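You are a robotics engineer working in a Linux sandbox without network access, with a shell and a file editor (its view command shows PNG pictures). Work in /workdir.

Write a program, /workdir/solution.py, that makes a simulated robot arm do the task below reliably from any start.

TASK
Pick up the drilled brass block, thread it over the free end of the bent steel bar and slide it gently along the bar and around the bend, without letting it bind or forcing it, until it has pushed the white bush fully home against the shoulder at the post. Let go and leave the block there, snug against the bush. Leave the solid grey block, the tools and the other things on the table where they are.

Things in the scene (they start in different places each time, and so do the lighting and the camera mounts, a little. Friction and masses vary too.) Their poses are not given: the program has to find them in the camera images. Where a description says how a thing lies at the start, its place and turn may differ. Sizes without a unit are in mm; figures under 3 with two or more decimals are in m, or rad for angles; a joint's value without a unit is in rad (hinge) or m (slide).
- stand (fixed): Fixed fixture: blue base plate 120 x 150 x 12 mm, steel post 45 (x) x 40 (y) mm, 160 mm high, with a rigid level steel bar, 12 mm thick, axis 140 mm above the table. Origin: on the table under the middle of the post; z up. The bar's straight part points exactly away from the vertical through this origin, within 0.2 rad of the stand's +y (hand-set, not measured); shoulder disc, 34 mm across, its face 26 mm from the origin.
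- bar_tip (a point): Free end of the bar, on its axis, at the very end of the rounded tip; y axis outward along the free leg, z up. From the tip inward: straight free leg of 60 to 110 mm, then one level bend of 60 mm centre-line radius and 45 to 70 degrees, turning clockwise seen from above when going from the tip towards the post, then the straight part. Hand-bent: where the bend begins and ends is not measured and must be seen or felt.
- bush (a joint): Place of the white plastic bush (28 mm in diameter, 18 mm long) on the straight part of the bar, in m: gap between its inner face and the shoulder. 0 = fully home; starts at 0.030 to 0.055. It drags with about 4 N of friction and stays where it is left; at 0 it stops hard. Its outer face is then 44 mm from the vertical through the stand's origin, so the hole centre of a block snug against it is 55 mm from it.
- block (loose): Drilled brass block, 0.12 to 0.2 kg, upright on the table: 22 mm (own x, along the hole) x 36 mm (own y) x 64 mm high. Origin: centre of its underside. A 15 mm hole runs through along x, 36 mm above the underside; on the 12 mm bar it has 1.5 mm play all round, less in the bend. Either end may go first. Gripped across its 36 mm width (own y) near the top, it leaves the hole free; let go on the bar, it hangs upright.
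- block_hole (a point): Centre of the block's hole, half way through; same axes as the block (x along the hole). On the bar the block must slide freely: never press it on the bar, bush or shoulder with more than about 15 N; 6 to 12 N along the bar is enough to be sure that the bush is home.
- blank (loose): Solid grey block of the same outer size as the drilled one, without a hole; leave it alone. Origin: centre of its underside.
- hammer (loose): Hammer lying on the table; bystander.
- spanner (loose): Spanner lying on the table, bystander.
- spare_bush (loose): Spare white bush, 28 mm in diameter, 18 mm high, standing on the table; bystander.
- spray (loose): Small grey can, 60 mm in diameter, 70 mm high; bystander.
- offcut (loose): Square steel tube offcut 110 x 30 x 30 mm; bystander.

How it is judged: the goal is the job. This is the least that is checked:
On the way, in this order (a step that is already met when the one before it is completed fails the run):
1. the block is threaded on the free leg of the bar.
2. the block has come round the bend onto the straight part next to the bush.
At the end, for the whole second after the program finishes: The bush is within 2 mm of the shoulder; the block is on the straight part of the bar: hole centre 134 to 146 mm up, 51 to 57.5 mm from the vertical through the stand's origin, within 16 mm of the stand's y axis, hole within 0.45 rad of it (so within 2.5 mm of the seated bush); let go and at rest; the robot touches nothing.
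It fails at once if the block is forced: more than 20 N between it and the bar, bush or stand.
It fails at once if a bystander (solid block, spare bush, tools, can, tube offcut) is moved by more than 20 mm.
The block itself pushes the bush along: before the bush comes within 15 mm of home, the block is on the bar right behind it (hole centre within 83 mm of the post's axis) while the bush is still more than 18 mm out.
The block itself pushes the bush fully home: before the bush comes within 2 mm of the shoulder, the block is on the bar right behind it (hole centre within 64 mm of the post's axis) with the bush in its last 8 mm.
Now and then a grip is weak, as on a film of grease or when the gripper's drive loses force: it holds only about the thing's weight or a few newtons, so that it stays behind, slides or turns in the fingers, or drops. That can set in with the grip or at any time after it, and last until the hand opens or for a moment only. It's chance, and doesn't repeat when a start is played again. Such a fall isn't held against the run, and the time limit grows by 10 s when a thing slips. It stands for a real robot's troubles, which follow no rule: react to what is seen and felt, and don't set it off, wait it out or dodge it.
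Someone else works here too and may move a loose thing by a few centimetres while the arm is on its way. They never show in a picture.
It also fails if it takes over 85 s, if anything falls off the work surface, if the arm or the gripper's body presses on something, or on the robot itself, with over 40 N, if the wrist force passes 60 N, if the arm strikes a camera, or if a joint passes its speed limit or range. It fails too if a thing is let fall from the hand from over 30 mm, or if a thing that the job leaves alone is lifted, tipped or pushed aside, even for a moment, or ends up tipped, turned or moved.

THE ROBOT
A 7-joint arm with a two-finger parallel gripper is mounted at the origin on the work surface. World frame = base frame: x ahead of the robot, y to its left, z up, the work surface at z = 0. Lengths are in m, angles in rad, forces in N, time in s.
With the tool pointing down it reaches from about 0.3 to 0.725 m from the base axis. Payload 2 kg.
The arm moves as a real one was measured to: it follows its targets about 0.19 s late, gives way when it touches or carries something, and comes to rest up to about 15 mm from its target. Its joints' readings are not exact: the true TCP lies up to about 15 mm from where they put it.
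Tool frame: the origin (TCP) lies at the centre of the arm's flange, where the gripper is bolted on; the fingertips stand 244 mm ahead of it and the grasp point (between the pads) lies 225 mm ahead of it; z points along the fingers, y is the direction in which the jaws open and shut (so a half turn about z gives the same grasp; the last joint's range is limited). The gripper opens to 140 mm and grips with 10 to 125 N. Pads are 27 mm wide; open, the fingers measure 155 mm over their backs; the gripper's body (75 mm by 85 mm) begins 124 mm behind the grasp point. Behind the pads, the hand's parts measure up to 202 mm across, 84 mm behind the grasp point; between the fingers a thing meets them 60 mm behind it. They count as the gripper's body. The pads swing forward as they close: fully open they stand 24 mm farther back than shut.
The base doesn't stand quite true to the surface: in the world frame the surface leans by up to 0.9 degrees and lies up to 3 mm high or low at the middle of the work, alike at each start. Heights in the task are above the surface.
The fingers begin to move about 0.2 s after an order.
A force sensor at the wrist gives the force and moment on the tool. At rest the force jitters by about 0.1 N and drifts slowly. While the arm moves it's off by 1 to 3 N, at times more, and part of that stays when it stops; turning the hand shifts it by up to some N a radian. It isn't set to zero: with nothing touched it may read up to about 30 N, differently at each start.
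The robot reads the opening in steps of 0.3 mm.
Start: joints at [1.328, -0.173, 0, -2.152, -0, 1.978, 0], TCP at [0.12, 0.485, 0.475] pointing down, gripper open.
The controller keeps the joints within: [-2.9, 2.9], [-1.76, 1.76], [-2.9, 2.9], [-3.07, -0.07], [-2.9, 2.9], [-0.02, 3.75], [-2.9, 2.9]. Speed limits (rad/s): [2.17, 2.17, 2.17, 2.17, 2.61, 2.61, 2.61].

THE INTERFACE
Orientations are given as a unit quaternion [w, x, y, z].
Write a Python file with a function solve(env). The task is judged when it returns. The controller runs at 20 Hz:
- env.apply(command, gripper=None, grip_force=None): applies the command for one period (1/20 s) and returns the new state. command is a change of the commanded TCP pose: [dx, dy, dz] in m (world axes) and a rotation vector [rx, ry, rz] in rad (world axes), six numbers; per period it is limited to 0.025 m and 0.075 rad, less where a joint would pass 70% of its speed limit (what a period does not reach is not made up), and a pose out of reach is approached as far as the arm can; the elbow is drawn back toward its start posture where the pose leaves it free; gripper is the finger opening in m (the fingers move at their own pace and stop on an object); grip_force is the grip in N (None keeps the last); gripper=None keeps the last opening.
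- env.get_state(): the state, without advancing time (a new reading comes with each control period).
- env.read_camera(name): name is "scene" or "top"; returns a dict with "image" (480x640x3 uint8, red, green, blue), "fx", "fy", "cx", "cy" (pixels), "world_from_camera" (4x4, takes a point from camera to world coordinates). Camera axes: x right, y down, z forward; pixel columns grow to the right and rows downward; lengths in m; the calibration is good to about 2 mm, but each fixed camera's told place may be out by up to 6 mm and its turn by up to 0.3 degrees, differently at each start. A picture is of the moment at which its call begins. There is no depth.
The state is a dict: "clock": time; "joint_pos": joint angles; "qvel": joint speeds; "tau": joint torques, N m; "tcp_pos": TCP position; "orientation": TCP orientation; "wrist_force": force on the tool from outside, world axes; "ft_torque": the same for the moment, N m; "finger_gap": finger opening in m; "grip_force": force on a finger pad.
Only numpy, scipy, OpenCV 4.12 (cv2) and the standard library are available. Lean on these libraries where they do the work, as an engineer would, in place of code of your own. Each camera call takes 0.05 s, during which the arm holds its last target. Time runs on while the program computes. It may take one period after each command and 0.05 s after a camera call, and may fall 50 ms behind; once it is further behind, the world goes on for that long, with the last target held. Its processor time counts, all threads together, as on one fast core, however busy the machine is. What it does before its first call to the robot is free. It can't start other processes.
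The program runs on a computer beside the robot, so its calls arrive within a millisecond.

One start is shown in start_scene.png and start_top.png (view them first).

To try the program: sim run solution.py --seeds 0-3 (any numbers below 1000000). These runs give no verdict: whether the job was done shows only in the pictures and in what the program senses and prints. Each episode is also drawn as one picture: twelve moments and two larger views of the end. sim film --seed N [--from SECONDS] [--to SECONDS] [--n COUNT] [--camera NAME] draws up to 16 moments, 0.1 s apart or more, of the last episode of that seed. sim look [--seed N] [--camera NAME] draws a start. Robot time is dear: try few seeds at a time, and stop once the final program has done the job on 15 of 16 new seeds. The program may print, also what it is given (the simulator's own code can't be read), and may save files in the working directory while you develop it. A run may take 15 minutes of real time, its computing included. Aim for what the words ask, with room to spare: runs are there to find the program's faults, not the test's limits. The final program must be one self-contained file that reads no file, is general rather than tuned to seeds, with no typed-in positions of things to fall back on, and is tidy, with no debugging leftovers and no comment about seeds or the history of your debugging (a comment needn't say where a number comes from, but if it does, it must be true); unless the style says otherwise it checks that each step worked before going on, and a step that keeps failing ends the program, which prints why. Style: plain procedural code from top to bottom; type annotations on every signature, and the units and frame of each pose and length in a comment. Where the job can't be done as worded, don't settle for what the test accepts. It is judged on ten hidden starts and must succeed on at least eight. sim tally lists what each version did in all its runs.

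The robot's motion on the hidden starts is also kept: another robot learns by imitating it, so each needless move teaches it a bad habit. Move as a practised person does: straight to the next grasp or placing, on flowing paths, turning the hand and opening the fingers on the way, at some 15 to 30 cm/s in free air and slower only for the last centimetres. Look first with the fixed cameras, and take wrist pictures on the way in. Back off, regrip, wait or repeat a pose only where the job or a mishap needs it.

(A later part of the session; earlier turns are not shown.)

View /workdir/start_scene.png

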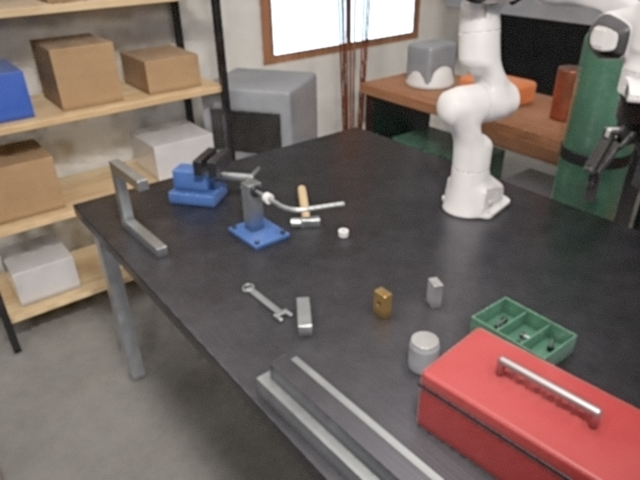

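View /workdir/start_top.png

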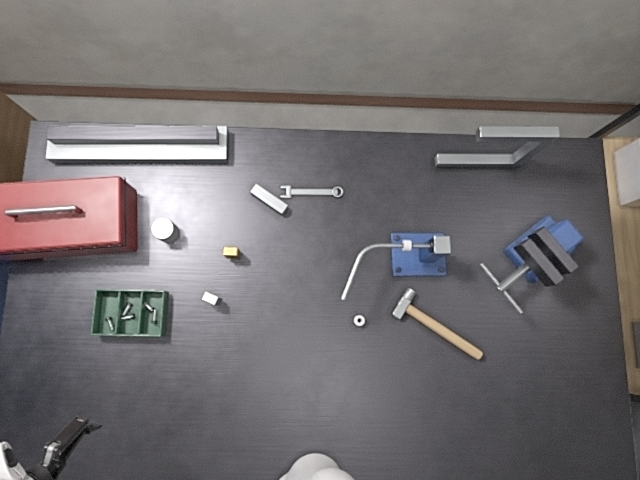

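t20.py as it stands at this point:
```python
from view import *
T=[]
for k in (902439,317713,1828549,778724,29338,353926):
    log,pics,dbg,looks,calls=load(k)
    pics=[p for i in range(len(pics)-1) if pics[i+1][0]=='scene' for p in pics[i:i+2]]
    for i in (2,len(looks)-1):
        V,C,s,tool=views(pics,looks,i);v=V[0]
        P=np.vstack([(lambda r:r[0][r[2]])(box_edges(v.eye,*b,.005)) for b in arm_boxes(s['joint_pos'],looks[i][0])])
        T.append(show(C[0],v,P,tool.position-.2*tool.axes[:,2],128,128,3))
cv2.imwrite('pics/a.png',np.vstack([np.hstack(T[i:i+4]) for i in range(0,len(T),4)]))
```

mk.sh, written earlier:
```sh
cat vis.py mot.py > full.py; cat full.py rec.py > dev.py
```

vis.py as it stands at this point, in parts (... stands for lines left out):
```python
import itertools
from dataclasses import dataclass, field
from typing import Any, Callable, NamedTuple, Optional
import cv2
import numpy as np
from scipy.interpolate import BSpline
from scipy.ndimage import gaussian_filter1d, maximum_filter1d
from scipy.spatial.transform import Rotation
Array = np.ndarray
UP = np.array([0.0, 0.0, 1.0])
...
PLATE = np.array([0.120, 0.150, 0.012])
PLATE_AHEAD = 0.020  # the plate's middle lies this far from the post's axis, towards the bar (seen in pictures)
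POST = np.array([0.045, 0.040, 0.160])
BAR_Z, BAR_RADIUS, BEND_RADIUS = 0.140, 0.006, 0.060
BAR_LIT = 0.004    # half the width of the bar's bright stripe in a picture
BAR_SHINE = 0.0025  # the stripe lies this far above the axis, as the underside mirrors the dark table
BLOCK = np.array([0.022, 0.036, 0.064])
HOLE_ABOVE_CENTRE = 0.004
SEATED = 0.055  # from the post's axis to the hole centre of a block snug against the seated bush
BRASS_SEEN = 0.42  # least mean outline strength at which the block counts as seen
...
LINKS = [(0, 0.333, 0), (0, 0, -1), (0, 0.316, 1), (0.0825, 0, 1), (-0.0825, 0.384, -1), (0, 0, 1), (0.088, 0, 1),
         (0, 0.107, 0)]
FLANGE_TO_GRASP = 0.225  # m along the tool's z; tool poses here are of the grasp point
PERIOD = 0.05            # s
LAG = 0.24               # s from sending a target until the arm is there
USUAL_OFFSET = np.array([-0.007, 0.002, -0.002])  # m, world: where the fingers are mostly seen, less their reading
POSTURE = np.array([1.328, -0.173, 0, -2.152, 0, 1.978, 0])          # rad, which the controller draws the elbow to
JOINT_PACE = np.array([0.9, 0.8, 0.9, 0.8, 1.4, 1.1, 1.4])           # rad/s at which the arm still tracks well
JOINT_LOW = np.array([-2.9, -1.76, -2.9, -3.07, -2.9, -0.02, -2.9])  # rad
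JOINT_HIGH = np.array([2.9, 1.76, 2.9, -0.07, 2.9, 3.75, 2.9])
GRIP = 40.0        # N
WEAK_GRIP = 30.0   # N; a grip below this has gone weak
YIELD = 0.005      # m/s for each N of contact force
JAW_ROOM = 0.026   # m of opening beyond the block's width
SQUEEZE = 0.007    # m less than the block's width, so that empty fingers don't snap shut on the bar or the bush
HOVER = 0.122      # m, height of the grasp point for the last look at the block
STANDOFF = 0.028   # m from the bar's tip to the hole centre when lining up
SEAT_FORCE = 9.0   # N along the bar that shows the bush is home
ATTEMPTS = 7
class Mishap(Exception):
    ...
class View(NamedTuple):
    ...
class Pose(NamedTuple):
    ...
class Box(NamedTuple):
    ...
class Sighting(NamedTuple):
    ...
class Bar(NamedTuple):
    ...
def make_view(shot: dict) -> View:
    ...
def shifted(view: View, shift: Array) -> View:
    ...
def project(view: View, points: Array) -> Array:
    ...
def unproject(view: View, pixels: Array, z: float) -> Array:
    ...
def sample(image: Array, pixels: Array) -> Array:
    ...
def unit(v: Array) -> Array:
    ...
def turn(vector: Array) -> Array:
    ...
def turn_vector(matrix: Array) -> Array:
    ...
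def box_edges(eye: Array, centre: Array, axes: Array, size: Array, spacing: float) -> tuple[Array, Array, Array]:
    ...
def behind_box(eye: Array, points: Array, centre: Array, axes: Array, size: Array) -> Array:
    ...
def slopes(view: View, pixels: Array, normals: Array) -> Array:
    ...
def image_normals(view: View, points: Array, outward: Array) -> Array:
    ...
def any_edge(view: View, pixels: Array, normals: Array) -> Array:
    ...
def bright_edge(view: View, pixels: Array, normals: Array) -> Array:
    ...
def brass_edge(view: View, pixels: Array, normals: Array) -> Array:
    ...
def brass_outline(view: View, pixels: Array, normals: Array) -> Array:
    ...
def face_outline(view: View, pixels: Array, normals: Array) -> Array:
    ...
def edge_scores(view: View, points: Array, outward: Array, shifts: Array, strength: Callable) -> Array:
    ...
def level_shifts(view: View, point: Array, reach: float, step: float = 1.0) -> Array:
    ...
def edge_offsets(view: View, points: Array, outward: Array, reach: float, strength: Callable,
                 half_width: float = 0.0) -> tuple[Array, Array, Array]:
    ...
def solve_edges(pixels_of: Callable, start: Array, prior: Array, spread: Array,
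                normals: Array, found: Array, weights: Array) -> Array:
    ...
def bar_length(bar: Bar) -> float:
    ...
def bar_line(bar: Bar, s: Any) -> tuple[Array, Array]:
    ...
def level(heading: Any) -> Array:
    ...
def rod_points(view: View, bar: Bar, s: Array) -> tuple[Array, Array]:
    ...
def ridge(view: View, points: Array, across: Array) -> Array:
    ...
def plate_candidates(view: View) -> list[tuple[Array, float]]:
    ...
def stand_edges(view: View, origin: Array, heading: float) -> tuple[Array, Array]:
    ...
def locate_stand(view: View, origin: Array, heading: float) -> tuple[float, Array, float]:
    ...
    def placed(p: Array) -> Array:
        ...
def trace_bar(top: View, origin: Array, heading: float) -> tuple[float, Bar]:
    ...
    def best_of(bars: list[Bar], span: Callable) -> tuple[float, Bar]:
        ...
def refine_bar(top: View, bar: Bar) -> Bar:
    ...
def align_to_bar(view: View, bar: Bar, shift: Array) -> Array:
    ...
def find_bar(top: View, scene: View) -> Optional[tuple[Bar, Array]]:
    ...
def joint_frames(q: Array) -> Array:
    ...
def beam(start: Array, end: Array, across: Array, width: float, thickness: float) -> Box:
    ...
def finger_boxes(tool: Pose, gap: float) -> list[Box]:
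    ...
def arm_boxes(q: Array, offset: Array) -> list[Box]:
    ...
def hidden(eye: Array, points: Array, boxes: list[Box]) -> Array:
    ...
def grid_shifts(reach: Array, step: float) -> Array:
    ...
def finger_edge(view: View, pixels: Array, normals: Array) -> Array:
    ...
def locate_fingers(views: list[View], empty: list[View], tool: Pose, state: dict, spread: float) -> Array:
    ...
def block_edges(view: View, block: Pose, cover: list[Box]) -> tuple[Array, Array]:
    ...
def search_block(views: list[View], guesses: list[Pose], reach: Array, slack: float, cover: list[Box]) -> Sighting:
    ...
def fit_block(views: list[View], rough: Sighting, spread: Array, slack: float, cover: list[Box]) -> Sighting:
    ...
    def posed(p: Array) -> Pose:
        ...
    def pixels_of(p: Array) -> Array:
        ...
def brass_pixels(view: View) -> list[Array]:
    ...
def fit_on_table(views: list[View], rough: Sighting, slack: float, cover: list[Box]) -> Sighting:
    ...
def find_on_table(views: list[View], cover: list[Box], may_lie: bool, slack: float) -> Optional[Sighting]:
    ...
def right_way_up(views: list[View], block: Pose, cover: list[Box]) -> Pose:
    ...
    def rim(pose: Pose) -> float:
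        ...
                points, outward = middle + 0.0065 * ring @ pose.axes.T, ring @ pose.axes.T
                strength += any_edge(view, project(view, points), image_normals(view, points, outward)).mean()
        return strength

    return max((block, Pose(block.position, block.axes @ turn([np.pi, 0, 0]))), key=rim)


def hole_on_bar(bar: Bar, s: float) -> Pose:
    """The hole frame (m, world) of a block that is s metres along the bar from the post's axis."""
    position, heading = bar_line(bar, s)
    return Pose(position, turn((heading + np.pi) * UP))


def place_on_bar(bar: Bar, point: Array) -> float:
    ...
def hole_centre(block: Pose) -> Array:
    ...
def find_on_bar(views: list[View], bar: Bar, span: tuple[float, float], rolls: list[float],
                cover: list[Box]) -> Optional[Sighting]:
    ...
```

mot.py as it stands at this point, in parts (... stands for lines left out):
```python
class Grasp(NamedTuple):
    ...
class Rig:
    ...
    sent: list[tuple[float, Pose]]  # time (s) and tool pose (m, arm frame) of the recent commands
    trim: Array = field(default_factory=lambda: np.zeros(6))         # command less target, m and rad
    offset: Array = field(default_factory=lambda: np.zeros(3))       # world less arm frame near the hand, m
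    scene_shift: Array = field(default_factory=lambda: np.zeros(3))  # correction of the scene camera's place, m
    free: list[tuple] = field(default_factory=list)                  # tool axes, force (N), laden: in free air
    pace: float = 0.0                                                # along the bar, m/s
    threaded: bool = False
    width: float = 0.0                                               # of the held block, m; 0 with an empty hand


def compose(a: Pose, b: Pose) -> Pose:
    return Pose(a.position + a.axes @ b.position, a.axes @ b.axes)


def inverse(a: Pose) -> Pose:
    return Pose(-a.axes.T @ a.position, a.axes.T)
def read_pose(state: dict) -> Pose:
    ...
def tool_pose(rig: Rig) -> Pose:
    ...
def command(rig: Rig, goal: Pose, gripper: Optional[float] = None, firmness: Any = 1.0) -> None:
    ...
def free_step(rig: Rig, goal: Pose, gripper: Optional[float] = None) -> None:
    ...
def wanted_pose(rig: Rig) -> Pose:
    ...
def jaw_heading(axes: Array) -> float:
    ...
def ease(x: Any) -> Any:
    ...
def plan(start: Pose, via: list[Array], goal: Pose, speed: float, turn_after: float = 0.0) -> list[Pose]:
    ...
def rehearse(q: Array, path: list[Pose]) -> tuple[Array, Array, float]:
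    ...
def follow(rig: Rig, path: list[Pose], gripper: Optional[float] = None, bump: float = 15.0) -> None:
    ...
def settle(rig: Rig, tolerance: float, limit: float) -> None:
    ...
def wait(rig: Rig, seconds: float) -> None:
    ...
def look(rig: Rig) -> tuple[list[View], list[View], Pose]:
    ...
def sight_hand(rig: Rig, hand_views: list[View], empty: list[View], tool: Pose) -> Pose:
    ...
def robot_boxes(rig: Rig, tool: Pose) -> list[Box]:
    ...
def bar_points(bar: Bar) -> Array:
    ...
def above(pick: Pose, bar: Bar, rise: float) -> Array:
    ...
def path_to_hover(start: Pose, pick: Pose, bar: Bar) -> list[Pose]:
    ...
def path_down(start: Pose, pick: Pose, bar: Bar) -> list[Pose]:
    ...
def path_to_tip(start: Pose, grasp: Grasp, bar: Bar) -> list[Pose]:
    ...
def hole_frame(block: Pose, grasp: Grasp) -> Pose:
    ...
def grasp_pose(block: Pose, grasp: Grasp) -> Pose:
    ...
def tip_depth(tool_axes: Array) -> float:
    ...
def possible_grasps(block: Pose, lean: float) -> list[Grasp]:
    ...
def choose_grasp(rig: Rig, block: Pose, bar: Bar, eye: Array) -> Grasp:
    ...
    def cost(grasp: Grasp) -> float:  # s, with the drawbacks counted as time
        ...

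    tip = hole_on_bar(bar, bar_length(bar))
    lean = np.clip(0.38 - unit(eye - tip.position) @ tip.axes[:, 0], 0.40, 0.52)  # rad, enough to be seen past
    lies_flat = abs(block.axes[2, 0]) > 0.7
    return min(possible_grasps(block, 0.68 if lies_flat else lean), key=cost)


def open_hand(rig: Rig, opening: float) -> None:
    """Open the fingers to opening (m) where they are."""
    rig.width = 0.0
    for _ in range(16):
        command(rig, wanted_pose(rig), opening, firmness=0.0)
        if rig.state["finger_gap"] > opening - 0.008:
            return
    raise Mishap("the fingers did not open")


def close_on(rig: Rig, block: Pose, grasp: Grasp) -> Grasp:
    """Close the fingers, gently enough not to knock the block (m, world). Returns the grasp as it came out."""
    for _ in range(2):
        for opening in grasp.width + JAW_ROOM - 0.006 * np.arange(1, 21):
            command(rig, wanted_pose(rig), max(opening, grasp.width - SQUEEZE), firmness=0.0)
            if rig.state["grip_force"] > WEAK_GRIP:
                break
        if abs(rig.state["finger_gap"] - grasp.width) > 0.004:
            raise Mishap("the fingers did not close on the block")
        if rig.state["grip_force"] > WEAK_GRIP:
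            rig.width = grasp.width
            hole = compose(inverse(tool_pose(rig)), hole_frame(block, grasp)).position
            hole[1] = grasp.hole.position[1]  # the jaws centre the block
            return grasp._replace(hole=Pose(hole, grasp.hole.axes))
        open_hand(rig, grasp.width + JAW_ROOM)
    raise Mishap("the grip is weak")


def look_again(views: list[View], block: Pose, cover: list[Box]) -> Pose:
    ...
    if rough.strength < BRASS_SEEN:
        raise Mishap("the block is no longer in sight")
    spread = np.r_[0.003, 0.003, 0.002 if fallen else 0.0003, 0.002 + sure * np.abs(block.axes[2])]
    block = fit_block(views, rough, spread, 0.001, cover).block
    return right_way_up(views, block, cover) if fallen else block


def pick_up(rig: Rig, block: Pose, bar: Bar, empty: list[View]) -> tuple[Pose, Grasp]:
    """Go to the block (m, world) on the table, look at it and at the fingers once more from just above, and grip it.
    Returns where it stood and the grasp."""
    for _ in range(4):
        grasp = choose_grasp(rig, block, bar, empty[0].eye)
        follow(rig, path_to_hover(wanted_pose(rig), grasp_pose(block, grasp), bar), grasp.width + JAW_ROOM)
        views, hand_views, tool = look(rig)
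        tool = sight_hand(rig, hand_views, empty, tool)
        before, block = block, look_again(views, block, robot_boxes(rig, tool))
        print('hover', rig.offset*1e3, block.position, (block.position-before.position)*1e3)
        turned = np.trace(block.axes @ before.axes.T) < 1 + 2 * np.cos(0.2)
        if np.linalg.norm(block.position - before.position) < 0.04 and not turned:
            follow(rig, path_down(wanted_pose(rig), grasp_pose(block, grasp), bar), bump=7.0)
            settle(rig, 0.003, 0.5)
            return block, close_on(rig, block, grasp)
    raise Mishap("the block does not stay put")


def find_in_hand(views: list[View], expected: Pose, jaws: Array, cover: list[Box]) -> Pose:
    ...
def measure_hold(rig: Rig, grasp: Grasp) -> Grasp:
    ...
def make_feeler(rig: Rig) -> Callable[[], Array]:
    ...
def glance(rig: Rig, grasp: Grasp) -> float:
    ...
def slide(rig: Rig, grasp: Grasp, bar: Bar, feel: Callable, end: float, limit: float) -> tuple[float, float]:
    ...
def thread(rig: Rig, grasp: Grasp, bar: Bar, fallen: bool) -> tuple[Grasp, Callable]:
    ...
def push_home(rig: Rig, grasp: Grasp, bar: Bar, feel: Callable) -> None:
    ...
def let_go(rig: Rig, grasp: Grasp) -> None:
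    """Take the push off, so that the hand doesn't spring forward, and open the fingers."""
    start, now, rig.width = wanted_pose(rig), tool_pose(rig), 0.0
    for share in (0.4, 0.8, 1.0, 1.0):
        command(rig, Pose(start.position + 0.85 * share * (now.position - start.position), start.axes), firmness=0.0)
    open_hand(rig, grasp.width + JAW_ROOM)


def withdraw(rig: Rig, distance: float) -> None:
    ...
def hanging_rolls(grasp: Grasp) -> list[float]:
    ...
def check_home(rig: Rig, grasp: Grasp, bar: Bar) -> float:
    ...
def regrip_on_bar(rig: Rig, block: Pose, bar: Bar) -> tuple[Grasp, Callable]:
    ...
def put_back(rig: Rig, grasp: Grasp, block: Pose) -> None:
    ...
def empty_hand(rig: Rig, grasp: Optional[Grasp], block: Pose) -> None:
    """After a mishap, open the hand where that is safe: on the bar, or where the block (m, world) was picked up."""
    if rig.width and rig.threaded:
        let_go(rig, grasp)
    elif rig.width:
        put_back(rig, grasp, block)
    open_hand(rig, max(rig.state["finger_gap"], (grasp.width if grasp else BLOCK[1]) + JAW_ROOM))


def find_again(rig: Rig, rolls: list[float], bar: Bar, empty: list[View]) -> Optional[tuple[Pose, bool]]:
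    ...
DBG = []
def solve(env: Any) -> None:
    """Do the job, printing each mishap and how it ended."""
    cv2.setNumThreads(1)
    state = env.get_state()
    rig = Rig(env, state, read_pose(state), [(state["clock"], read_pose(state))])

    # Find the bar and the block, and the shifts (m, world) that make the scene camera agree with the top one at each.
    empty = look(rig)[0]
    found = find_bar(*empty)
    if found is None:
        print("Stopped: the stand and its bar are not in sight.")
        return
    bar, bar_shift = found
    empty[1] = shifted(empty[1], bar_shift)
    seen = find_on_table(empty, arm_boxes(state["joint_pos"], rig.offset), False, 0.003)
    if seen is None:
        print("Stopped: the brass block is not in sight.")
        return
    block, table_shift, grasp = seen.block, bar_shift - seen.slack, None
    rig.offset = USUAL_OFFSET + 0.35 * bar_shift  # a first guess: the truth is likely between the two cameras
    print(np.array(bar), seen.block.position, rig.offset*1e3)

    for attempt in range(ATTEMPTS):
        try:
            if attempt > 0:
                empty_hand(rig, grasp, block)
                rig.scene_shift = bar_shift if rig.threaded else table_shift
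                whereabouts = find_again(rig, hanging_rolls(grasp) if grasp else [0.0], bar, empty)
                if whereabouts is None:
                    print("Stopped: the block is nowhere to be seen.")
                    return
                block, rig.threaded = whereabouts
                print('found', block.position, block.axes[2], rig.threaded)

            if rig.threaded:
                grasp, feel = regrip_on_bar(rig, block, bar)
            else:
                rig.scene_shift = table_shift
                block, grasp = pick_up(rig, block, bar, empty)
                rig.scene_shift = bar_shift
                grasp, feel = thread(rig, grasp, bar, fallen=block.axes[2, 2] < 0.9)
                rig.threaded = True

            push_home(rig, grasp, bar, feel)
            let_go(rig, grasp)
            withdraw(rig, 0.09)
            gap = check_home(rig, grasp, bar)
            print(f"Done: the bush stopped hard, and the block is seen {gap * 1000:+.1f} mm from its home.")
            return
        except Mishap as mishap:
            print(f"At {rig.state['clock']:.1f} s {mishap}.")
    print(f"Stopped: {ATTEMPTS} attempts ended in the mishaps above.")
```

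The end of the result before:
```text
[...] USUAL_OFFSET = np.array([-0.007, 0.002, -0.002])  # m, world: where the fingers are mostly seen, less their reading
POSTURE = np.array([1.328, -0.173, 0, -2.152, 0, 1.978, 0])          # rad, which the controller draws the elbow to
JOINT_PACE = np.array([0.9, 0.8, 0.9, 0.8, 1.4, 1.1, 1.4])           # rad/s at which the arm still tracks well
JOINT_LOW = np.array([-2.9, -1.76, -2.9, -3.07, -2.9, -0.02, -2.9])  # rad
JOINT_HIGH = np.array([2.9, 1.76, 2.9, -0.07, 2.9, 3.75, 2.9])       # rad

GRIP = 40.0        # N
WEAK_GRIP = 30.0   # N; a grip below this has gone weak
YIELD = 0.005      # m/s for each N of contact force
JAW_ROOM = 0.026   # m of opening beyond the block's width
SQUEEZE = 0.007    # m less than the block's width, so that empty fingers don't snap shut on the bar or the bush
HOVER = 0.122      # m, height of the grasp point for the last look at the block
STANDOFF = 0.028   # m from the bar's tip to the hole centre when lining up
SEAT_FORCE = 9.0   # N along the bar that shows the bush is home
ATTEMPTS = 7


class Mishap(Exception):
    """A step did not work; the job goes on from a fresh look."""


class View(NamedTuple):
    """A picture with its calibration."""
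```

```bash
cd /workdir && sim run solution.py --seeds 100-103
```

```text
seed 100: ran (18.89 s, 0.24 s of it while the program computed)
  peaks (forces smoothed over 0.04 s; joint_speed as a share of its limit): {'wrist_N': 8.91, 'joint_speed': 0.54}
  printed:
    Done: the bush stopped hard, and the block is seen +0.8 mm from its home.
seed 101: ran (19.8 s, 0.25 s of it while the program computed)
  peaks (forces smoothed over 0.04 s; joint_speed as a share of its limit): {'wrist_N': 9.06, 'joint_speed': 0.43}
  printed:
    Done: the bush stopped hard, and the block is seen +0.0 mm from its home.
seed 102: ran (26.11 s, 0.76 s of it while the program computed)
  peaks (forces smoothed over 0.04 s; joint_speed as a share of its limit): {'wrist_N': 13.97, 'joint_speed': 0.39}; upsets: ['block was moved 26 mm at 1.9 s']
  printed:
    At 3.8 s the hand bumped into something.
    At 8.0 s the block slipped out of the fingers.
    Done: the bush stopped hard, and the block is seen -0.6 mm from its home.
seed 103: ran (18.29 s, 0.29 s of it while the program computed)
  peaks (forces smoothed over 0.04 s; joint_speed as a share of its limit): {'wrist_N': 8.87, 'joint_speed': 0.41}; upsets: ['block was moved 18 mm at 1.9 s']
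  printed:
    Done: the bush stopped hard, and the block is seen +0.2 mm from its home.
seed 100 drawn, picture: /workdir/pics/film_64_100.png
seed 101 drawn, picture: /workdir/pics/film_64_101.png
seed 102 drawn, picture: /workdir/pics/film_64_102.png
seed 103 drawn, picture: /workdir/pics/film_64_103.png
4 run
```

View /workdir/pics/film_64_102.png

```bash
cd /workdir && sim film --seed 102 --from 1.5 --to 9 --n 16 --camera scene
```

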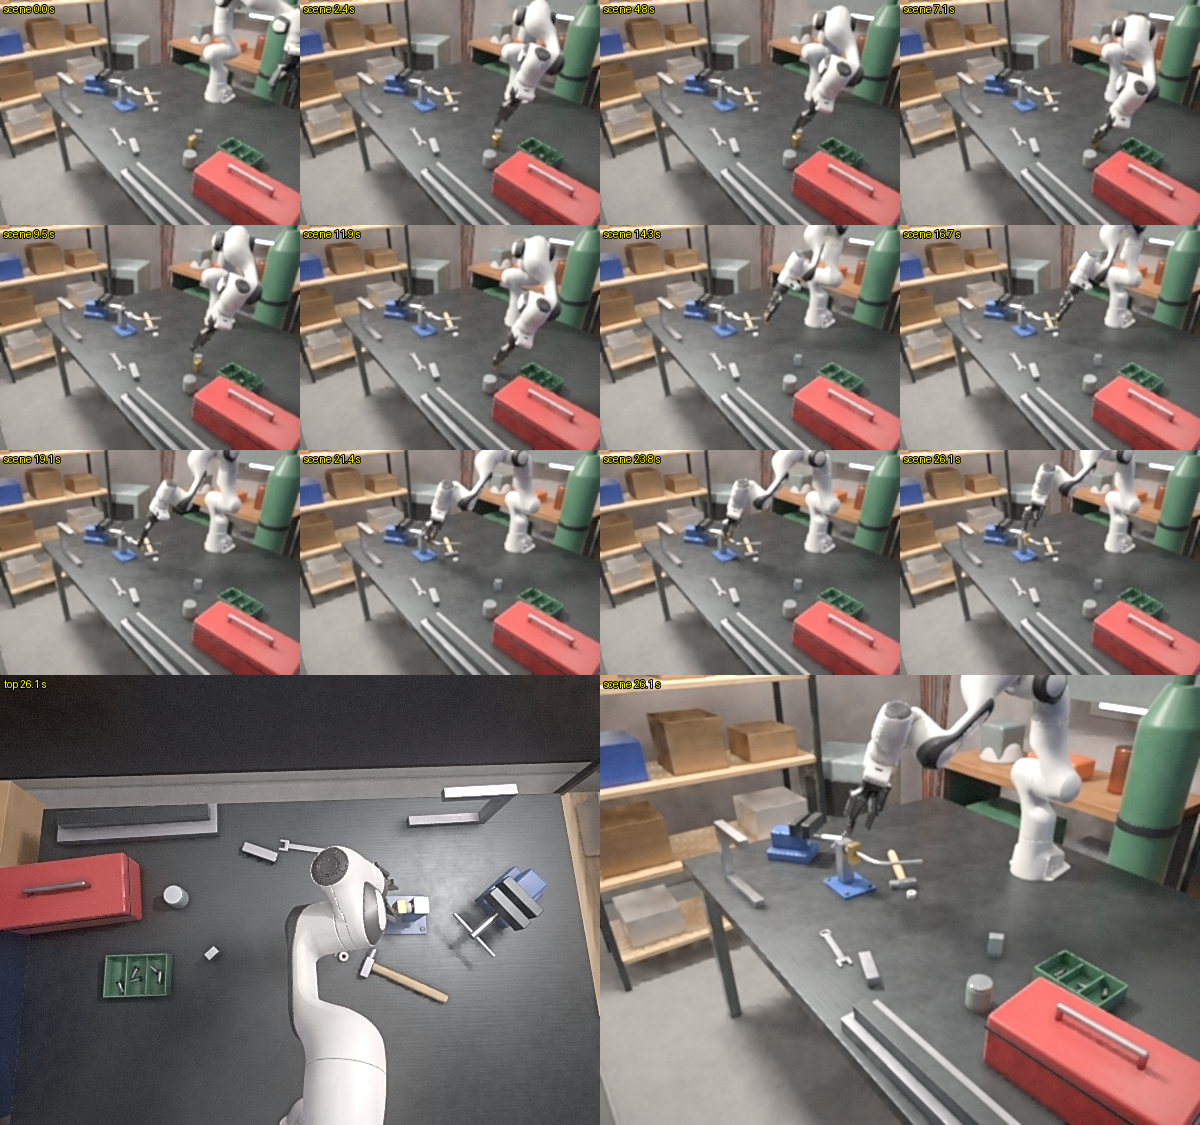

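```text
picture: /workdir/pics/part_3_102.png
```

View /workdir/pics/part_3_102.png

```bash
cd /workdir && sim run dev.py --seeds 102; cat view.py t18.py
```

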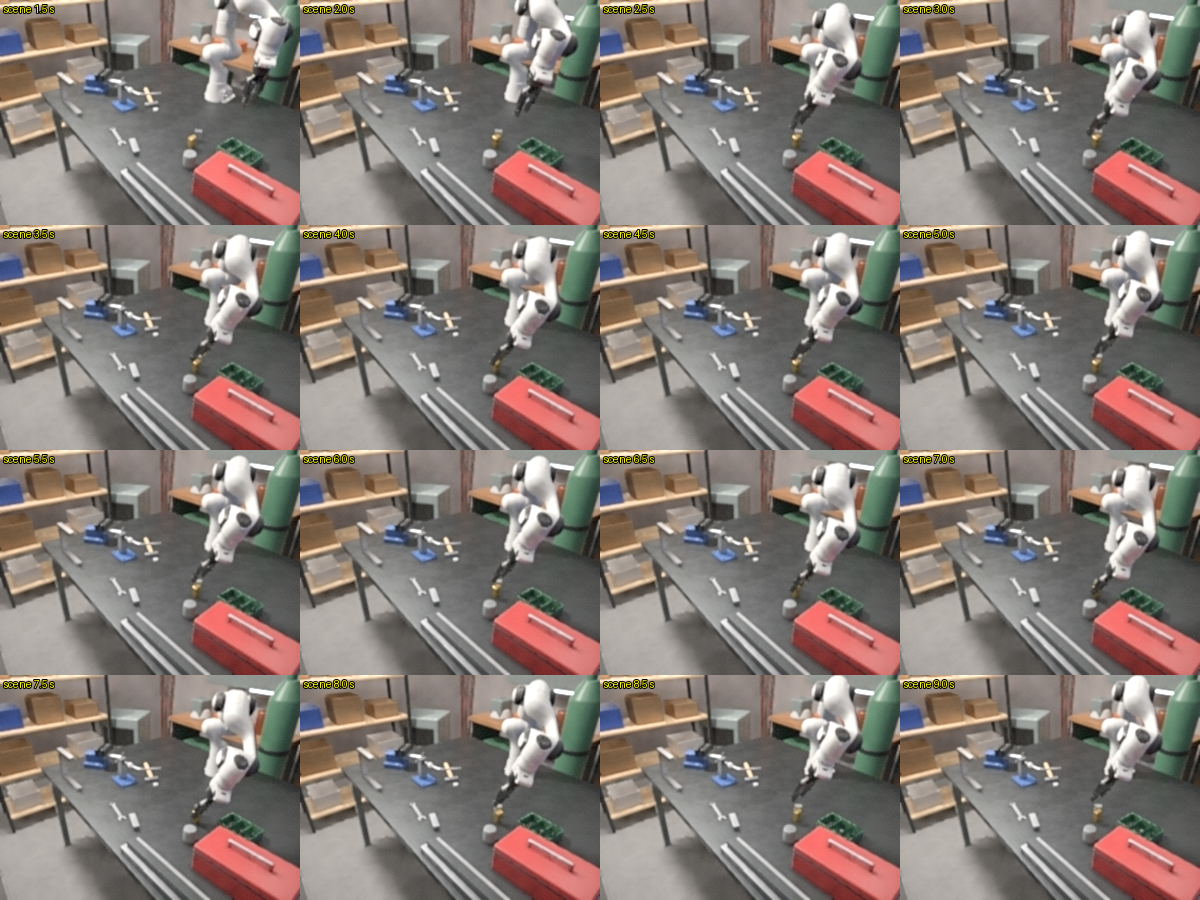

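```text
seed 102: ran (21.96 s, 0.46 s of it while the program computed)
  peaks (forces smoothed over 0.04 s; joint_speed as a share of its limit): {'wrist_N': 14.12, 'joint_speed': 0.39}; upsets: ['block was moved 26 mm at 1.9 s']
  printed:
    key 1452100
    [ 0.584 -0.308  1.618  0.142  1.038  0.103] [0.551 0.303 0.037] [-5.449  1.269 -2.   ]
    hover [-4.808  3.152 -0.15 ] [0.526 0.311 0.037] [-24.755   8.454   0.016]
    At 3.7 s the hand bumped into something.
    found [0.526 0.313 0.038] [0. 0. 1.] False
    hover [-4.602  4.364  2.677] [0.526 0.312 0.038] [ 0.495 -0.423  0.035]
    inhand 0.7159598032633464 0.6201800141269214
    held [ 5.195 -1.605 -4.349] [-0.031 -0.17   0.092]
    thread 12.2083 0.5802736072304526 -0.5061028832714163
      glance 34 0.89 [ 0.  0. -0.]
      glance 30 0.85 [-0.5 -3.5 -0. ]
      glance 32 0.86 [ 0.5 -3.5 -0. ]
      glance 31 0.92 [-0.5 -2.5 -0. ]
      glance 29 0.94 [-0.5 -2.5 -0. ]
      glance 29 0.9 [ 0.  -2.5 -0. ]
      glance 27 0.82 [ 0.  0. -0.]
      glance 24 0.77 [-2.   2.5 -0. ]
      glance 18 0.79 [ 0.  0. -0.]
    home 19.2583 54.800000000000004 8.477803536743117
    gap -0.3999999999999976 0.7283516315498738 0.1358963238411985
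    Done: the bush stopped hard, and the block is seen -0.4 mm from its home.
    weak at None  0 gaps [(2.7, 0.15), (5.1, 0.37), (5.7, 0.15), (10.7, 0.15), (14.1, 0.1), (14.6, 0.1), (15.1, 0.1), (15.5, 0.1), (16.0, 0.1), (16.4, 0.1), (17.0, 0.1), (17.5, 0.1), (18.0, 0.1)]
seed 102 drawn, picture: /workdir/pics/film_65_102.png
1 run
from u import *
import sys
from full import *
from t1 import show
def load(k): return pickle.load(open(f'data/r{k}.pkl','rb'))
def views(pics,looks,i,hand=None):
    off,sh,w,p,A=looks[i];(_,s0,t),(_,s1,c)=pics[2*i:2*i+2]
    return [make_view(t),shifted(make_view(c),sh-(w>0 if hand is None else hand)*(read_pose(s1).position-read_pose(s0).position))],(t,c),s0,Pose(p,A)
def fingerpts(v,tool,gap):
    B=finger_boxes(tool,gap);P=[]
    for b in B:
        p,o,ol=box_edges(v.eye,*b,.006);P.append(p[ol&~hidden(v.eye,p+.001*o,B)])
    return np.vstack(P)
if __name__=='__main__':
  T=[];PL=[]
  for k in sys.argv[1:]:
    log,pics,dbg,looks,calls=load(k);n=0
    for name,i,a,r in calls:
        if i<1 or name not in('locate_fingers','fit_block') or i>6: continue
        V,C,s,tool=views(pics,looks,i,True if name=='locate_fingers' else None)
        if name=='locate_fingers': ims=[show(c,v,fingerpts(v,Pose(tool.position+r,tool.axes),s['finger_gap']),tool.position-.01*tool.axes[:,2],64,64,3) for c,v in zip(C,V)]
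        else:
            b=Pose(*r[1]);cover=[Box(*x) for x in a[-1]]
            ims=[show(c,v,block_edges(v,b,cover)[0]+j*r[2],b.position,48,48,4) for j,(c,v) in enumerate(zip(C,V))]
        im=np.hstack(ims);cv2.putText(im,f'{k} {i} {s["clock"]:.1f}',(2,12),0,.4,(0,255,255));T.append(im)
    if dbg:
        d=np.array(dbg)[:200];PL+=[(f'{k} push,lat,z',d[:,3:6]),('offset,yaw',np.c_[(d[:,8:11]-d[0,8:11])*1e3,d[:,7]])]
  T+=[T[0]*0]*(-len(T)%4)
  cv2.imwrite('pics/a.png',np.vstack([np.hstack(T[i:i+4]) for i in range(0,len(T),4)]))
  plot(PL,'pics/p.png',W=1200,H=120)
from view import *
log,pics,dbg,looks,calls=load(sys.argv[1]);P=read_pose(pics[0][1]);p=pics[0][1]['tcp_pos'].copy();R=P.axes
for i,(c,g,s) in enumerate(log):
    p=p+c[:3];R=turn(c[3:])@R
    if i%2==0 and float(sys.argv[2])<s['clock']<float(sys.argv[3]): print(round(s['clock'],2),p+.225*R[:,2],gp(s),s['joint_pos'].round(2),np.abs(s['qvel']).argmax()+1,np.abs(s['qvel']).max().round(2),np.degrees(jaw_heading(R)).round(),np.degrees(jaw_heading(read_pose(s).axes)).round())
```

```bash
cd /workdir && python3 view.py 1452100; cat > t20.py <<'EOF'
from view import *
log,pics,dbg,looks,calls=load(sys.argv[1]);P=read_pose(pics[0][1]);p=pics[0][1]['tcp_pos'].copy();R=P.axes
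for i,(c,g,s) in enumerate(log):
    p=p+c[:3];R=turn(c[3:])@R
    if float(sys.argv[2])<s['clock']<float(sys.argv[3]): print(round(s['clock'],2),(p+.225*R[:,2])*1e3//1,gp(s)*1e3//1,s['wrist_force'].round(1),round(s['finger_gap'],3),np.degrees(jaw_heading(R)).round(),np.degrees(jaw_heading(read_pose(s).axes)).round(), s['joint_pos'].round(2))
for c in calls:
    if c[0] in('fit_block',): print(c[1],c[3][1][0],np.degrees(np.arctan2(c[3][1][1][1,0],c[3][1][1][0,0])))
print(read_pose(log[70][2]).axes)
EOF
python3 t20.py 1452100 2.2 4.2
```

View /workdir/pics/a.png

```text
2.24 [535. 315. 159.] [487. 329. 181.] [ 16.3 -11.4  -4.8] 0.062 93.0 91.0 [ 0.94  0.36 -0.24 -1.65 -0.19  1.78 -0.82]
2.29 [543. 312. 152.] [499. 324. 176.] [ 15.1 -13.5  -2.5] 0.062 94.0 91.0 [ 0.93  0.4  -0.24 -1.62 -0.2   1.77 -0.84]
2.34 [549. 310. 146.] [511. 320. 170.] [ 15.3 -13.5  -3.7] 0.062 94.0 92.0 [ 0.91  0.43 -0.24 -1.59 -0.21  1.77 -0.85]
2.39 [554. 308. 140.] [521. 316. 163.] [ 16.2 -12.8  -2.3] 0.062 94.0 92.0 [ 0.9   0.46 -0.24 -1.56 -0.21  1.77 -0.87]
2.44 [557. 307. 134.] [530. 312. 156.] [ 15.9 -11.7  -2.6] 0.062 94.0 92.0 [ 0.89  0.5  -0.24 -1.53 -0.22  1.77 -0.88]
2.49 [558. 306. 130.] [538. 309. 149.] [ 16.2 -11.5  -3. ] 0.062 95.0 93.0 [ 0.88  0.53 -0.24 -1.51 -0.23  1.77 -0.89]
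2.54 [559. 306. 127.] [544. 307. 142.] [ 15.2 -10.4  -2.2] 0.062 95.0 93.0 [ 0.88  0.55 -0.24 -1.48 -0.24  1.77 -0.9 ]
2.59 [559. 306. 125.] [549. 306. 135.] [ 15.9 -11.1  -2.6] 0.062 95.0 93.0 [ 0.87  0.58 -0.24 -1.47 -0.24  1.77 -0.9 ]
2.64 [560. 306. 125.] [552. 305. 129.] [ 15.6 -11.1  -2.9] 0.062 95.0 94.0 [ 0.87  0.6  -0.24 -1.45 -0.25  1.77 -0.9 ]
2.69 [560. 306. 125.] [554. 305. 124.] [ 15.6 -11.6  -4.2] 0.062 95.0 94.0 [ 0.87  0.61 -0.24 -1.44 -0.25  1.77 -0.9 ]
2.74 [560. 306. 125.] [556. 305. 120.] [ 14.5 -11.3  -4.1] 0.062 95.0 94.0 [ 0.87  0.63 -0.24 -1.43 -0.25  1.77 -0.9 ]
2.89 [559. 305. 126.] [558. 306. 117.] [ 14.3 -10.7  -2.9] 0.062 95.0 94.0 [ 0.87  0.64 -0.24 -1.42 -0.26  1.76 -0.9 ]
2.94 [557. 305. 127.] [559. 306. 118.] [ 13.6 -11.1  -2. ] 0.062 95.0 94.0 [ 0.87  0.64 -0.24 -1.42 -0.26  1.76 -0.9 ]
2.99 [554. 305. 128.] [559. 306. 119.] [ 14.9 -11.6  -1.1] 0.062 95.0 94.0 [ 0.87  0.64 -0.24 -1.41 -0.26  1.76 -0.9 ]
3.04 [548. 306. 127.] [559. 307. 120.] [ 14.1 -11.4  -1.1] 0.062 95.0 94.0 [ 0.87  0.64 -0.24 -1.41 -0.26  1.76 -0.9 ]
3.09 [541. 307. 125.] [559. 307. 120.] [ 14.6 -11.6  -1.6] 0.062 94.0 94.0 [ 0.87  0.64 -0.24 -1.41 -0.26  1.76 -0.9 ]
3.14 [535. 308. 122.] [559. 308. 121.] [ 15.4 -11.7  -1.4] 0.062 94.0 94.0 [ 0.87  0.64 -0.24 -1.41 -0.26  1.76 -0.9 ]
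3.19 [530. 308. 117.] [557. 310. 120.] [ 15.7 -11.6  -0.6] 0.062 94.0 94.0 [ 0.87  0.64 -0.24 -1.41 -0.26  1.76 -0.9 ]
3.24 [529. 308. 110.] [553. 311. 120.] [ 15.5 -11.2  -2. ] 0.062 94.0 94.0 [ 0.87  0.63 -0.23 -1.42 -0.26  1.76 -0.9 ]
3.29 [529. 307. 103.] [549. 311. 118.] [ 15.  -10.   -1.5] 0.062 94.0 94.0 [ 0.87  0.63 -0.23 -1.43 -0.26  1.76 -0.89]
3.34 [528. 307.  96.] [543. 311. 116.] [ 13.8 -10.3  -1.2] 0.062 94.0 94.0 [ 0.88  0.62 -0.22 -1.45 -0.26  1.76 -0.89]
3.39 [527. 307.  89.] [538. 311. 112.] [14.5 -9.7 -1.8] 0.062 94.0 94.0 [ 0.88  0.62 -0.22 -1.46 -0.26  1.76 -0.88]
3.44 [526. 307.  82.] [535. 311. 107.] [ 13.9 -10.2  -1.1] 0.062 94.0 94.0 [ 0.88  0.62 -0.22 -1.47 -0.26  1.77 -0.87]
3.49 [526. 307.  75.] [532. 311. 101.] [13.6 -9.5 -1.9] 0.062 93.0 94.0 [ 0.88  0.62 -0.22 -1.49 -0.26  1.78 -0.86]
3.54 [526. 307.  68.] [530. 311.  95.] [ 14.9 -10.9  -2.8] 0.062 93.0 94.0 [ 0.88  0.62 -0.21 -1.51 -0.26  1.8  -0.86]
3.59 [526. 307.  62.] [528. 310.  88.] [ 14.1 -10.5  -2.4] 0.062 93.0 94.0 [ 0.88  0.62 -0.21 -1.52 -0.26  1.81 -0.85]
3.64 [527. 307.  59.] [527. 309.  81.] [ 14.6 -10.6  -3.1] 0.062 93.0 94.0 [ 0.88  0.62 -0.21 -1.54 -0.26  1.83 -0.84]
3.69 [527. 307.  57.] [526. 307.  75.] [13.8 -4.8 20. ] 0.062 93.0 93.0 [ 0.88  0.62 -0.21 -1.55 -0.26  1.84 -0.83]
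3.74 [523. 305.  79.] [527. 306.  75.] [14.  -8.8 11.2] 0.062 94.0 94.0 [ 0.88  0.62 -0.21 -1.55 -0.27  1.84 -0.83]
3.79 [523. 305.  79.] [527. 306.  76.] [ 14.  -10.4   4.4] 0.062 94.0 94.0 [ 0.88  0.62 -0.21 -1.55 -0.27  1.84 -0.83]
3.84 [523. 306.  74.] [527. 306.  77.] [ 15.  -11.   -1.3] 0.062 93.0 94.0 [ 0.88  0.62 -0.21 -1.55 -0.27  1.84 -0.83]
3.89 [524. 306.  72.] [527. 307.  77.] [ 14.6 -11.4  -2.1] 0.062 93.0 94.0 [ 0.88  0.62 -0.21 -1.55 -0.27  1.84 -0.83]
3.94 [524. 307.  73.] [527. 306.  76.] [ 15.2 -10.8  -1.5] 0.062 93.0 94.0 [ 0.88  0.62 -0.21 -1.55 -0.27  1.84 -0.83]
3.99 [524. 306.  82.] [526. 306.  76.] [ 14.7 -10.8  -1.2] 0.062 93.0 94.0 [ 0.88  0.62 -0.21 -1.55 -0.27  1.84 -0.83]
4.04 [523. 306.  89.] [526. 306.  76.] [ 14.7 -11.   -0.8] 0.062 93.0 94.0 [ 0.88  0.62 -0.21 -1.55 -0.27  1.84 -0.83]
4.09 [523. 306.  95.] [526. 306.  76.] [ 14.6 -11.4  -2.1] 0.062 93.0 94.0 [ 0.88  0.62 -0.21 -1.55 -0.27  1.84 -0.83]
4.14 [523. 307. 101.] [527. 307.  78.] [ 14.6 -12.4  -2.8] 0.062 93.0 94.0 [ 0.88  0.62 -0.21 -1.55 -0.27  1.84 -0.83]
4.19 [523. 307. 106.] [527. 307.  80.] [ 14.5 -10.2  -2.1] 0.062 93.0 94.0 [ 0.88  0.62 -0.21 -1.55 -0.27  1.84 -0.83]
0 [0.551 0.303 0.037] 93.94030493071097
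1 [0.526 0.311 0.037] 92.96912565375997
2 [0.526 0.313 0.038] 91.36101103184522
3 [0.526 0.312 0.038] 91.27378117180079
4 [ 0.428 -0.053  0.133] 153.01078690880186
5 [ 0.581 -0.254  0.132] -86.13508087342319
[[-0.062  0.998  0.017]
 [ 0.88   0.063 -0.47 ]
 [-0.47  -0.014 -0.882]]
```

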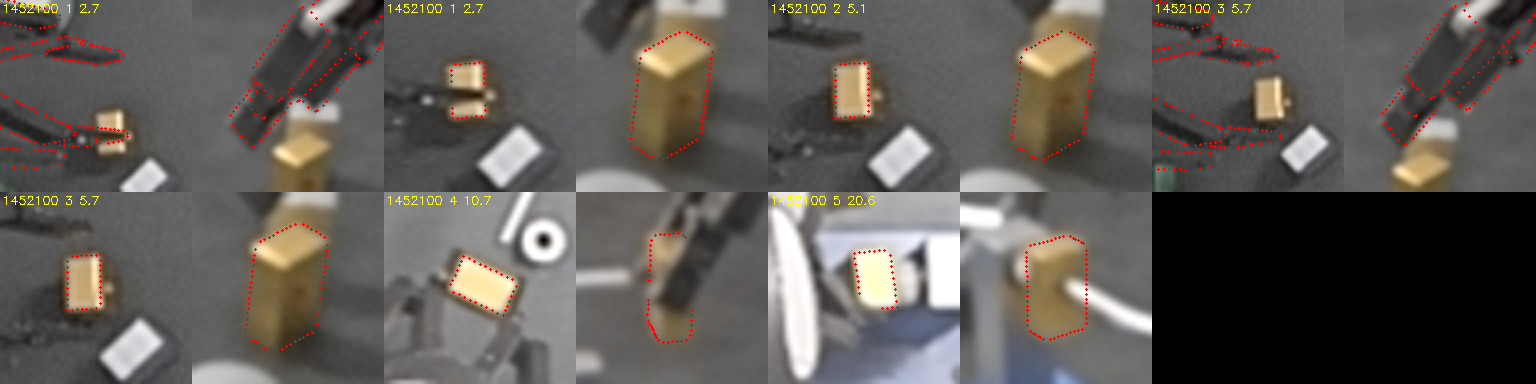

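```bash
cd /workdir && cat > t21.py <<'EOF'
from view import *
import glob,time
def find_neighbours(top, block):
    points = block.position + grid_shifts(np.array([0.14, 0.14, 0.0]), 0.002) + BLOCK[2] / 2 * UP
    side = round(len(points) ** 0.5)
    light = np.uint8(sample(top.image, project(top, points).reshape(side, side, 2))[..., 0])
    table = cv2.medianBlur(light, 61)
    things = cv2.morphologyEx(np.uint8(light > 1.15 * table + 12), cv2.MORPH_OPEN, np.ones((3, 3), np.uint8))
    own = behind_box(top.eye, points - BLOCK[2]*UP*0, block.position, block.axes, BLOCK + 0.012)
    ray=points+(points-top.eye)*0.1
    own = behind_box(top.eye, ray, block.position, block.axes, BLOCK + 0.012)
    return points[(things.ravel() > 0) & ~own], light, things*(~own).reshape(side,side)
T=[];seen=set()
for f in sorted(glob.glob('data/r*.pkl')):
    try:
        log,pics,dbg,looks,calls=pickle.load(open(f,'rb'))
        c=[c for c in calls if c[0]=='fit_block']
        b=Pose(*c[0][3][1]); b2=Pose(*c[1][3][1])
    except Exception as e: continue
    key=tuple((b.position[:2]*200).round())
    if key in seen: continue
    seen.add(key)
    top=make_view(pics[0][2]);t=time.process_time()
    P,light,m=find_neighbours(top,b);t=time.process_time()-t
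    l=(P-b2.position)@b2.axes; d=np.abs(l[np.abs(l[:,0])<.03,1]).min(initial=.2)
    im=cv2.cvtColor(light,cv2.COLOR_GRAY2BGR); e=(m-cv2.erode(np.uint8(m),np.ones((3,3))))>0; im[e]=(0,0,255)
    im=cv2.resize(im,(200,200));cv2.putText(im,f'{d*1e3:.0f}',(2,14),0,.5,(0,255,255));T.append(im)
    print(f,round(d*1e3),round(t,3))
T+=[T[0]*0]*(-len(T)%7)
cv2.imwrite('pics/a.png',np.vstack([np.hstack(T[i:i+7]) for i in range(0,len(T),7)]))
EOF
python3 t21.py
```

View /workdir/pics/a.png

```text
data/r1092021.pkl 60 0.008
data/r119018.pkl 53 0.006
data/r1452100.pkl 29 0.006
data/r1555666.pkl 200 0.006
data/r1645317.pkl 200 0.006
data/r1828549.pkl 75 0.006
data/r1897811.pkl 60 0.006
data/r207390.pkl 200 0.006
data/r269605.pkl 200 0.006
data/r29338.pkl 200 0.006
data/r317713.pkl 130 0.006
data/r318706.pkl 200 0.006
data/r353926.pkl 43 0.006
data/r391059.pkl 200 0.006
data/r470587.pkl 200 0.006
data/r54465.pkl 200 0.006
data/r575027.pkl 83 0.006
data/r593001.pkl 79 0.006
data/r601313.pkl 200 0.006
data/r659980.pkl 200 0.006
data/r726815.pkl 200 0.006
data/r728307.pkl 200 0.006
data/r778724.pkl 200 0.007
data/r790673.pkl 200 0.006
data/r802009.pkl 158 0.006
data/r900821.pkl 85 0.006
data/r902439.pkl 200 0.006
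```

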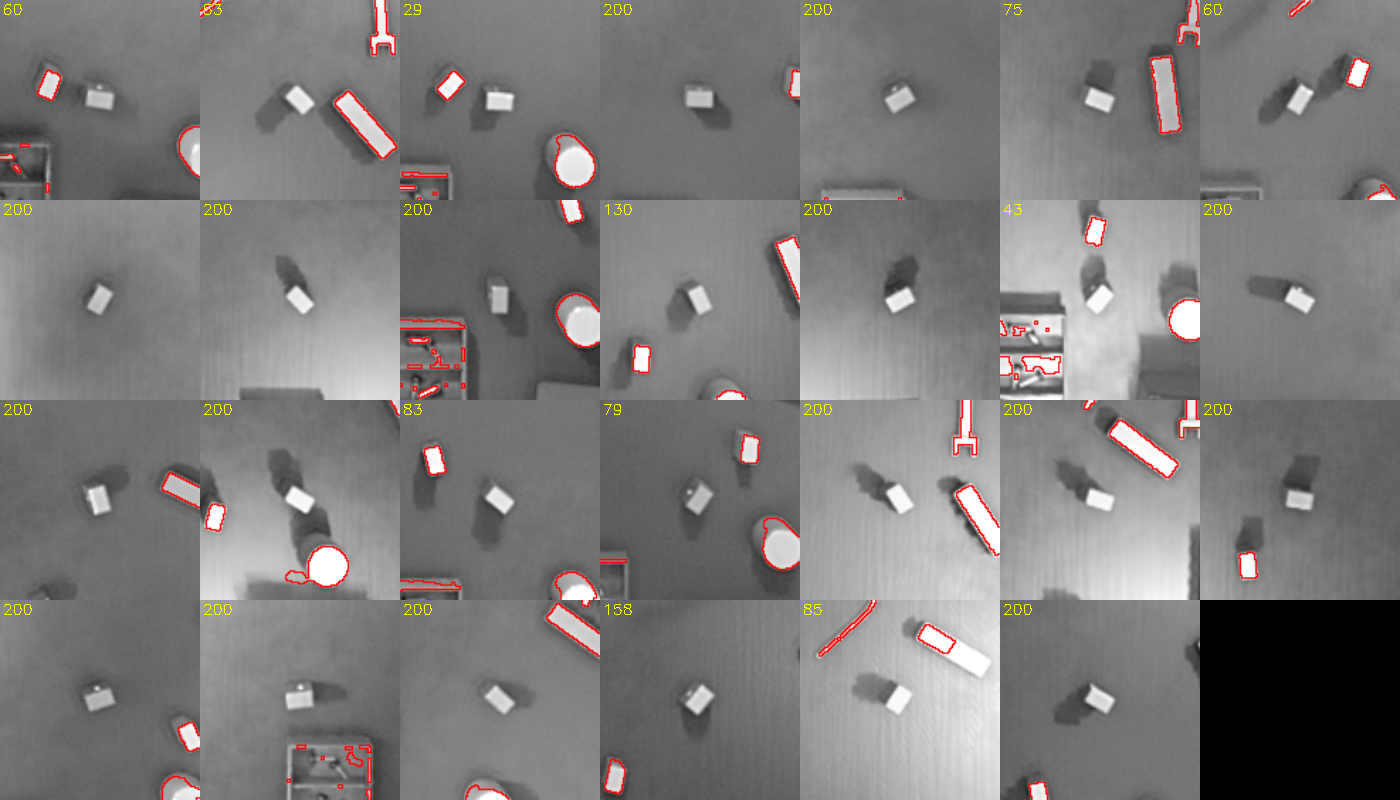

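```bash
cd /workdir && cp vis.py vis_b.py && cp mot.py mot_b.py && python3 - <<'EOF'
def edit(f, pairs):
    s=open(f).read()
    for a,b in pairs:
        assert s.count(a)==1,(a,s.count(a))
        s=s.replace(a,b)
    open(f,'w').write(s)
edit('vis.py',[('def hole_on_bar(', '''def find_neighbours(top: View, block: Pose) -> Array:
    """Points (m, world) on the things round the standing block (m, world): whatever is lighter than the table,
    taken to be as high as the block."""
    points = block.position + grid_shifts(np.array([0.14, 0.14, 0.0]), 0.002) + BLOCK[2] / 2 * UP
    side = round(len(points) ** 0.5)
    light = np.uint8(sample(top.image, project(top, points).reshape(side, side, 2))[..., 0])
    lighter = np.uint8(light > 1.15 * cv2.medianBlur(light, 61) + 12)
    things = cv2.morphologyEx(lighter, cv2.MORPH_OPEN, np.ones((3, 3), np.uint8)).ravel() > 0
    itself = behind_box(top.eye, points + 0.1 * (points - top.eye), *block, BLOCK + 0.012)
    return points[things & ~itself]


def hole_on_bar(''')])
edit('mot.py',[
("""    width: float = 0.0                                               # of the held block, m; 0 with an empty hand
""","""    width: float = 0.0                                               # of the held block, m; 0 with an empty hand
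    room: float = JAW_ROOM                                           # m that the fingers may open beyond the block
"""),
('def open_hand(','''def pad_room(neighbours: Array, pick: Pose, width: float) -> Array:
    """How far (m) the pads on the tool's -y and +y side should stand off the block, of this width (m), on the way
    down to a pick pose (m, world): half way to any of the neighbours (m, world) that is in their lane."""
    jaws = pick.axes[:, 1]
    beside, along = (neighbours - pick.position) @ jaws, (neighbours - pick.position) @ np.cross(UP, jaws)
    lane = np.abs(beside) + 2 * np.maximum(np.abs(along) - 0.023, 0) - width / 2 - 0.010
    return np.clip([lane[side * beside > 0].min(initial=1.0) / 2 for side in (-1, 1)], 0.005, JAW_ROOM / 2)


def open_hand('''),
("for opening in grasp.width + JAW_ROOM - 0.006 * np.arange(1, 21):","for opening in grasp.width + rig.room - 0.006 * np.arange(1, 21):"),
("""        open_hand(rig, grasp.width + JAW_ROOM)
    raise Mishap("the grip is weak")""","""        open_hand(rig, grasp.width + rig.room)
    raise Mishap("the grip is weak")"""),
('def pick_up(rig: Rig, block: Pose, bar: Bar, empty: list[View]) ->','''def go_down(rig: Rig, pick: Pose, width: float, bar: Bar, neighbours: Array) -> None:
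    """Lower the fingers round the block, of this width (m), to a pick pose (m, world). Close beside one of the
    neighbours (m, world) they open less, line up first and go slowly."""
    low, high = pad_room(neighbours, pick, width)
    rig.room = low + high
    if rig.room > JAW_ROOM - 0.002:
        follow(rig, path_down(wanted_pose(rig), pick, bar), bump=7.0)
    else:
        pick = Pose(pick.position + (high - low) / 2 * pick.axes[:, 1], pick.axes)
        lined_up = Pose(above(pick, bar, HOVER - 0.015 - pick.position[2]), pick.axes)
        follow(rig, plan(wanted_pose(rig), [], lined_up, 0.1), width + rig.room)
        settle(rig, 0.002, 0.6)
        follow(rig, plan(lined_up, [], pick, 0.07), bump=5.0)
    settle(rig, 0.003, 0.5)


def pick_up(rig: Rig, block: Pose, bar: Bar, empty: list[View], neighbours: Array) ->'''),
("""            follow(rig, path_down(wanted_pose(rig), grasp_pose(block, grasp), bar), bump=7.0)
            settle(rig, 0.003, 0.5)
""","""            go_down(rig, grasp_pose(block, grasp), grasp.width, bar, neighbours)
"""),
("""    Returns where it stood and the grasp.""","""    Returns where it stood and the grasp. empty are the pictures without the hand; neighbours are points (m, world)
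    that the fingers must miss."""),
("(grasp.width if grasp else BLOCK[1]) + JAW_ROOM))","(grasp.width if grasp else BLOCK[1]) + rig.room))"),
("""    block, table_shift, grasp = seen.block, bar_shift - seen.slack, None
""","""    block, table_shift, grasp = seen.block, bar_shift - seen.slack, None
    neighbours = find_neighbours(empty[0], block)
"""),
("pick_up(rig, block, bar, empty)","pick_up(rig, block, bar, empty, neighbours)"),
("                rig.threaded = True\n","                rig.threaded, rig.room = True, JAW_ROOM\n"),
("""    open_hand(rig, grasp.width + JAW_ROOM)
    follow(rig, plan(wanted_pose(rig), [], grasp_pose(block, grasp), 0.1), bump=8.0)""","""    rig.room = JAW_ROOM
    open_hand(rig, grasp.width + rig.room)
    follow(rig, plan(wanted_pose(rig), [], grasp_pose(block, grasp), 0.1), bump=8.0)"""),
])
s=open('mot.py').read().replace("rig.threaded, rig.room = True, JAW_ROOM","rig.threaded = True");open('mot.py','w').write(s)
EOF
sh mk.sh && sim run dev.py --seeds 102
```

```text
seed 102: ran (20.57 s, 0.27 s of it while the program computed)
  peaks (forces smoothed over 0.04 s; joint_speed as a share of its limit): {'wrist_N': 8.87, 'joint_speed': 0.4}; upsets: ['block was moved 26 mm at 2.0 s']
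  printed:
    key 1452100
    [ 0.584 -0.308  1.618  0.142  1.038  0.103] [0.551 0.303 0.037] [-5.449  1.269 -2.   ]
    hover [-5.017  2.707 -0.557] [0.526 0.311 0.037] [-24.706   7.962   0.03 ]
    inhand 0.7201511333515118 0.6203234281037983
    held [ 5.318  0.643 -3.351] [-0.033 -0.291  0.229]
    thread 10.6667 0.5802736072304526 0.40902999414438296
      glance 34 0.92 [-1.  2. -0.]
      glance 30 0.89 [ 0. -3. -0.]
      glance 31 0.93 [ 0.5 -3.5 -0. ]
      glance 29 0.93 [ 1. -3. -0.]
      glance 28 0.94 [-2.5 -2.5 -0. ]
      glance 28 0.93 [ 0.  -2.5 -0. ]
      glance 27 0.88 [-0.5 -2.5 -0. ]
      glance 24 0.83 [ 0.  0. -0.]
      glance 18 0.86 [ 0.  0. -0.]
    home 17.8667 54.400000000000006 8.78566707965013
    gap -0.7999999999999952 0.7377099593480427 0.13660344333352803
    Done: the bush stopped hard, and the block is seen -0.8 mm from its home.
    weak at [5.467 5.467] 1.067251916974783 1 gaps [(2.8, 0.15), (9.1, 0.15), (12.6, 0.1), (13.2, 0.1), (13.7, 0.1), (14.1, 0.1), (14.5, 0.1), (14.9, 0.1), (15.5, 0.1), (16.1, 0.1), (16.7, 0.1)]
seed 102 drawn, picture: /workdir/pics/film_66_102.png
1 run
```

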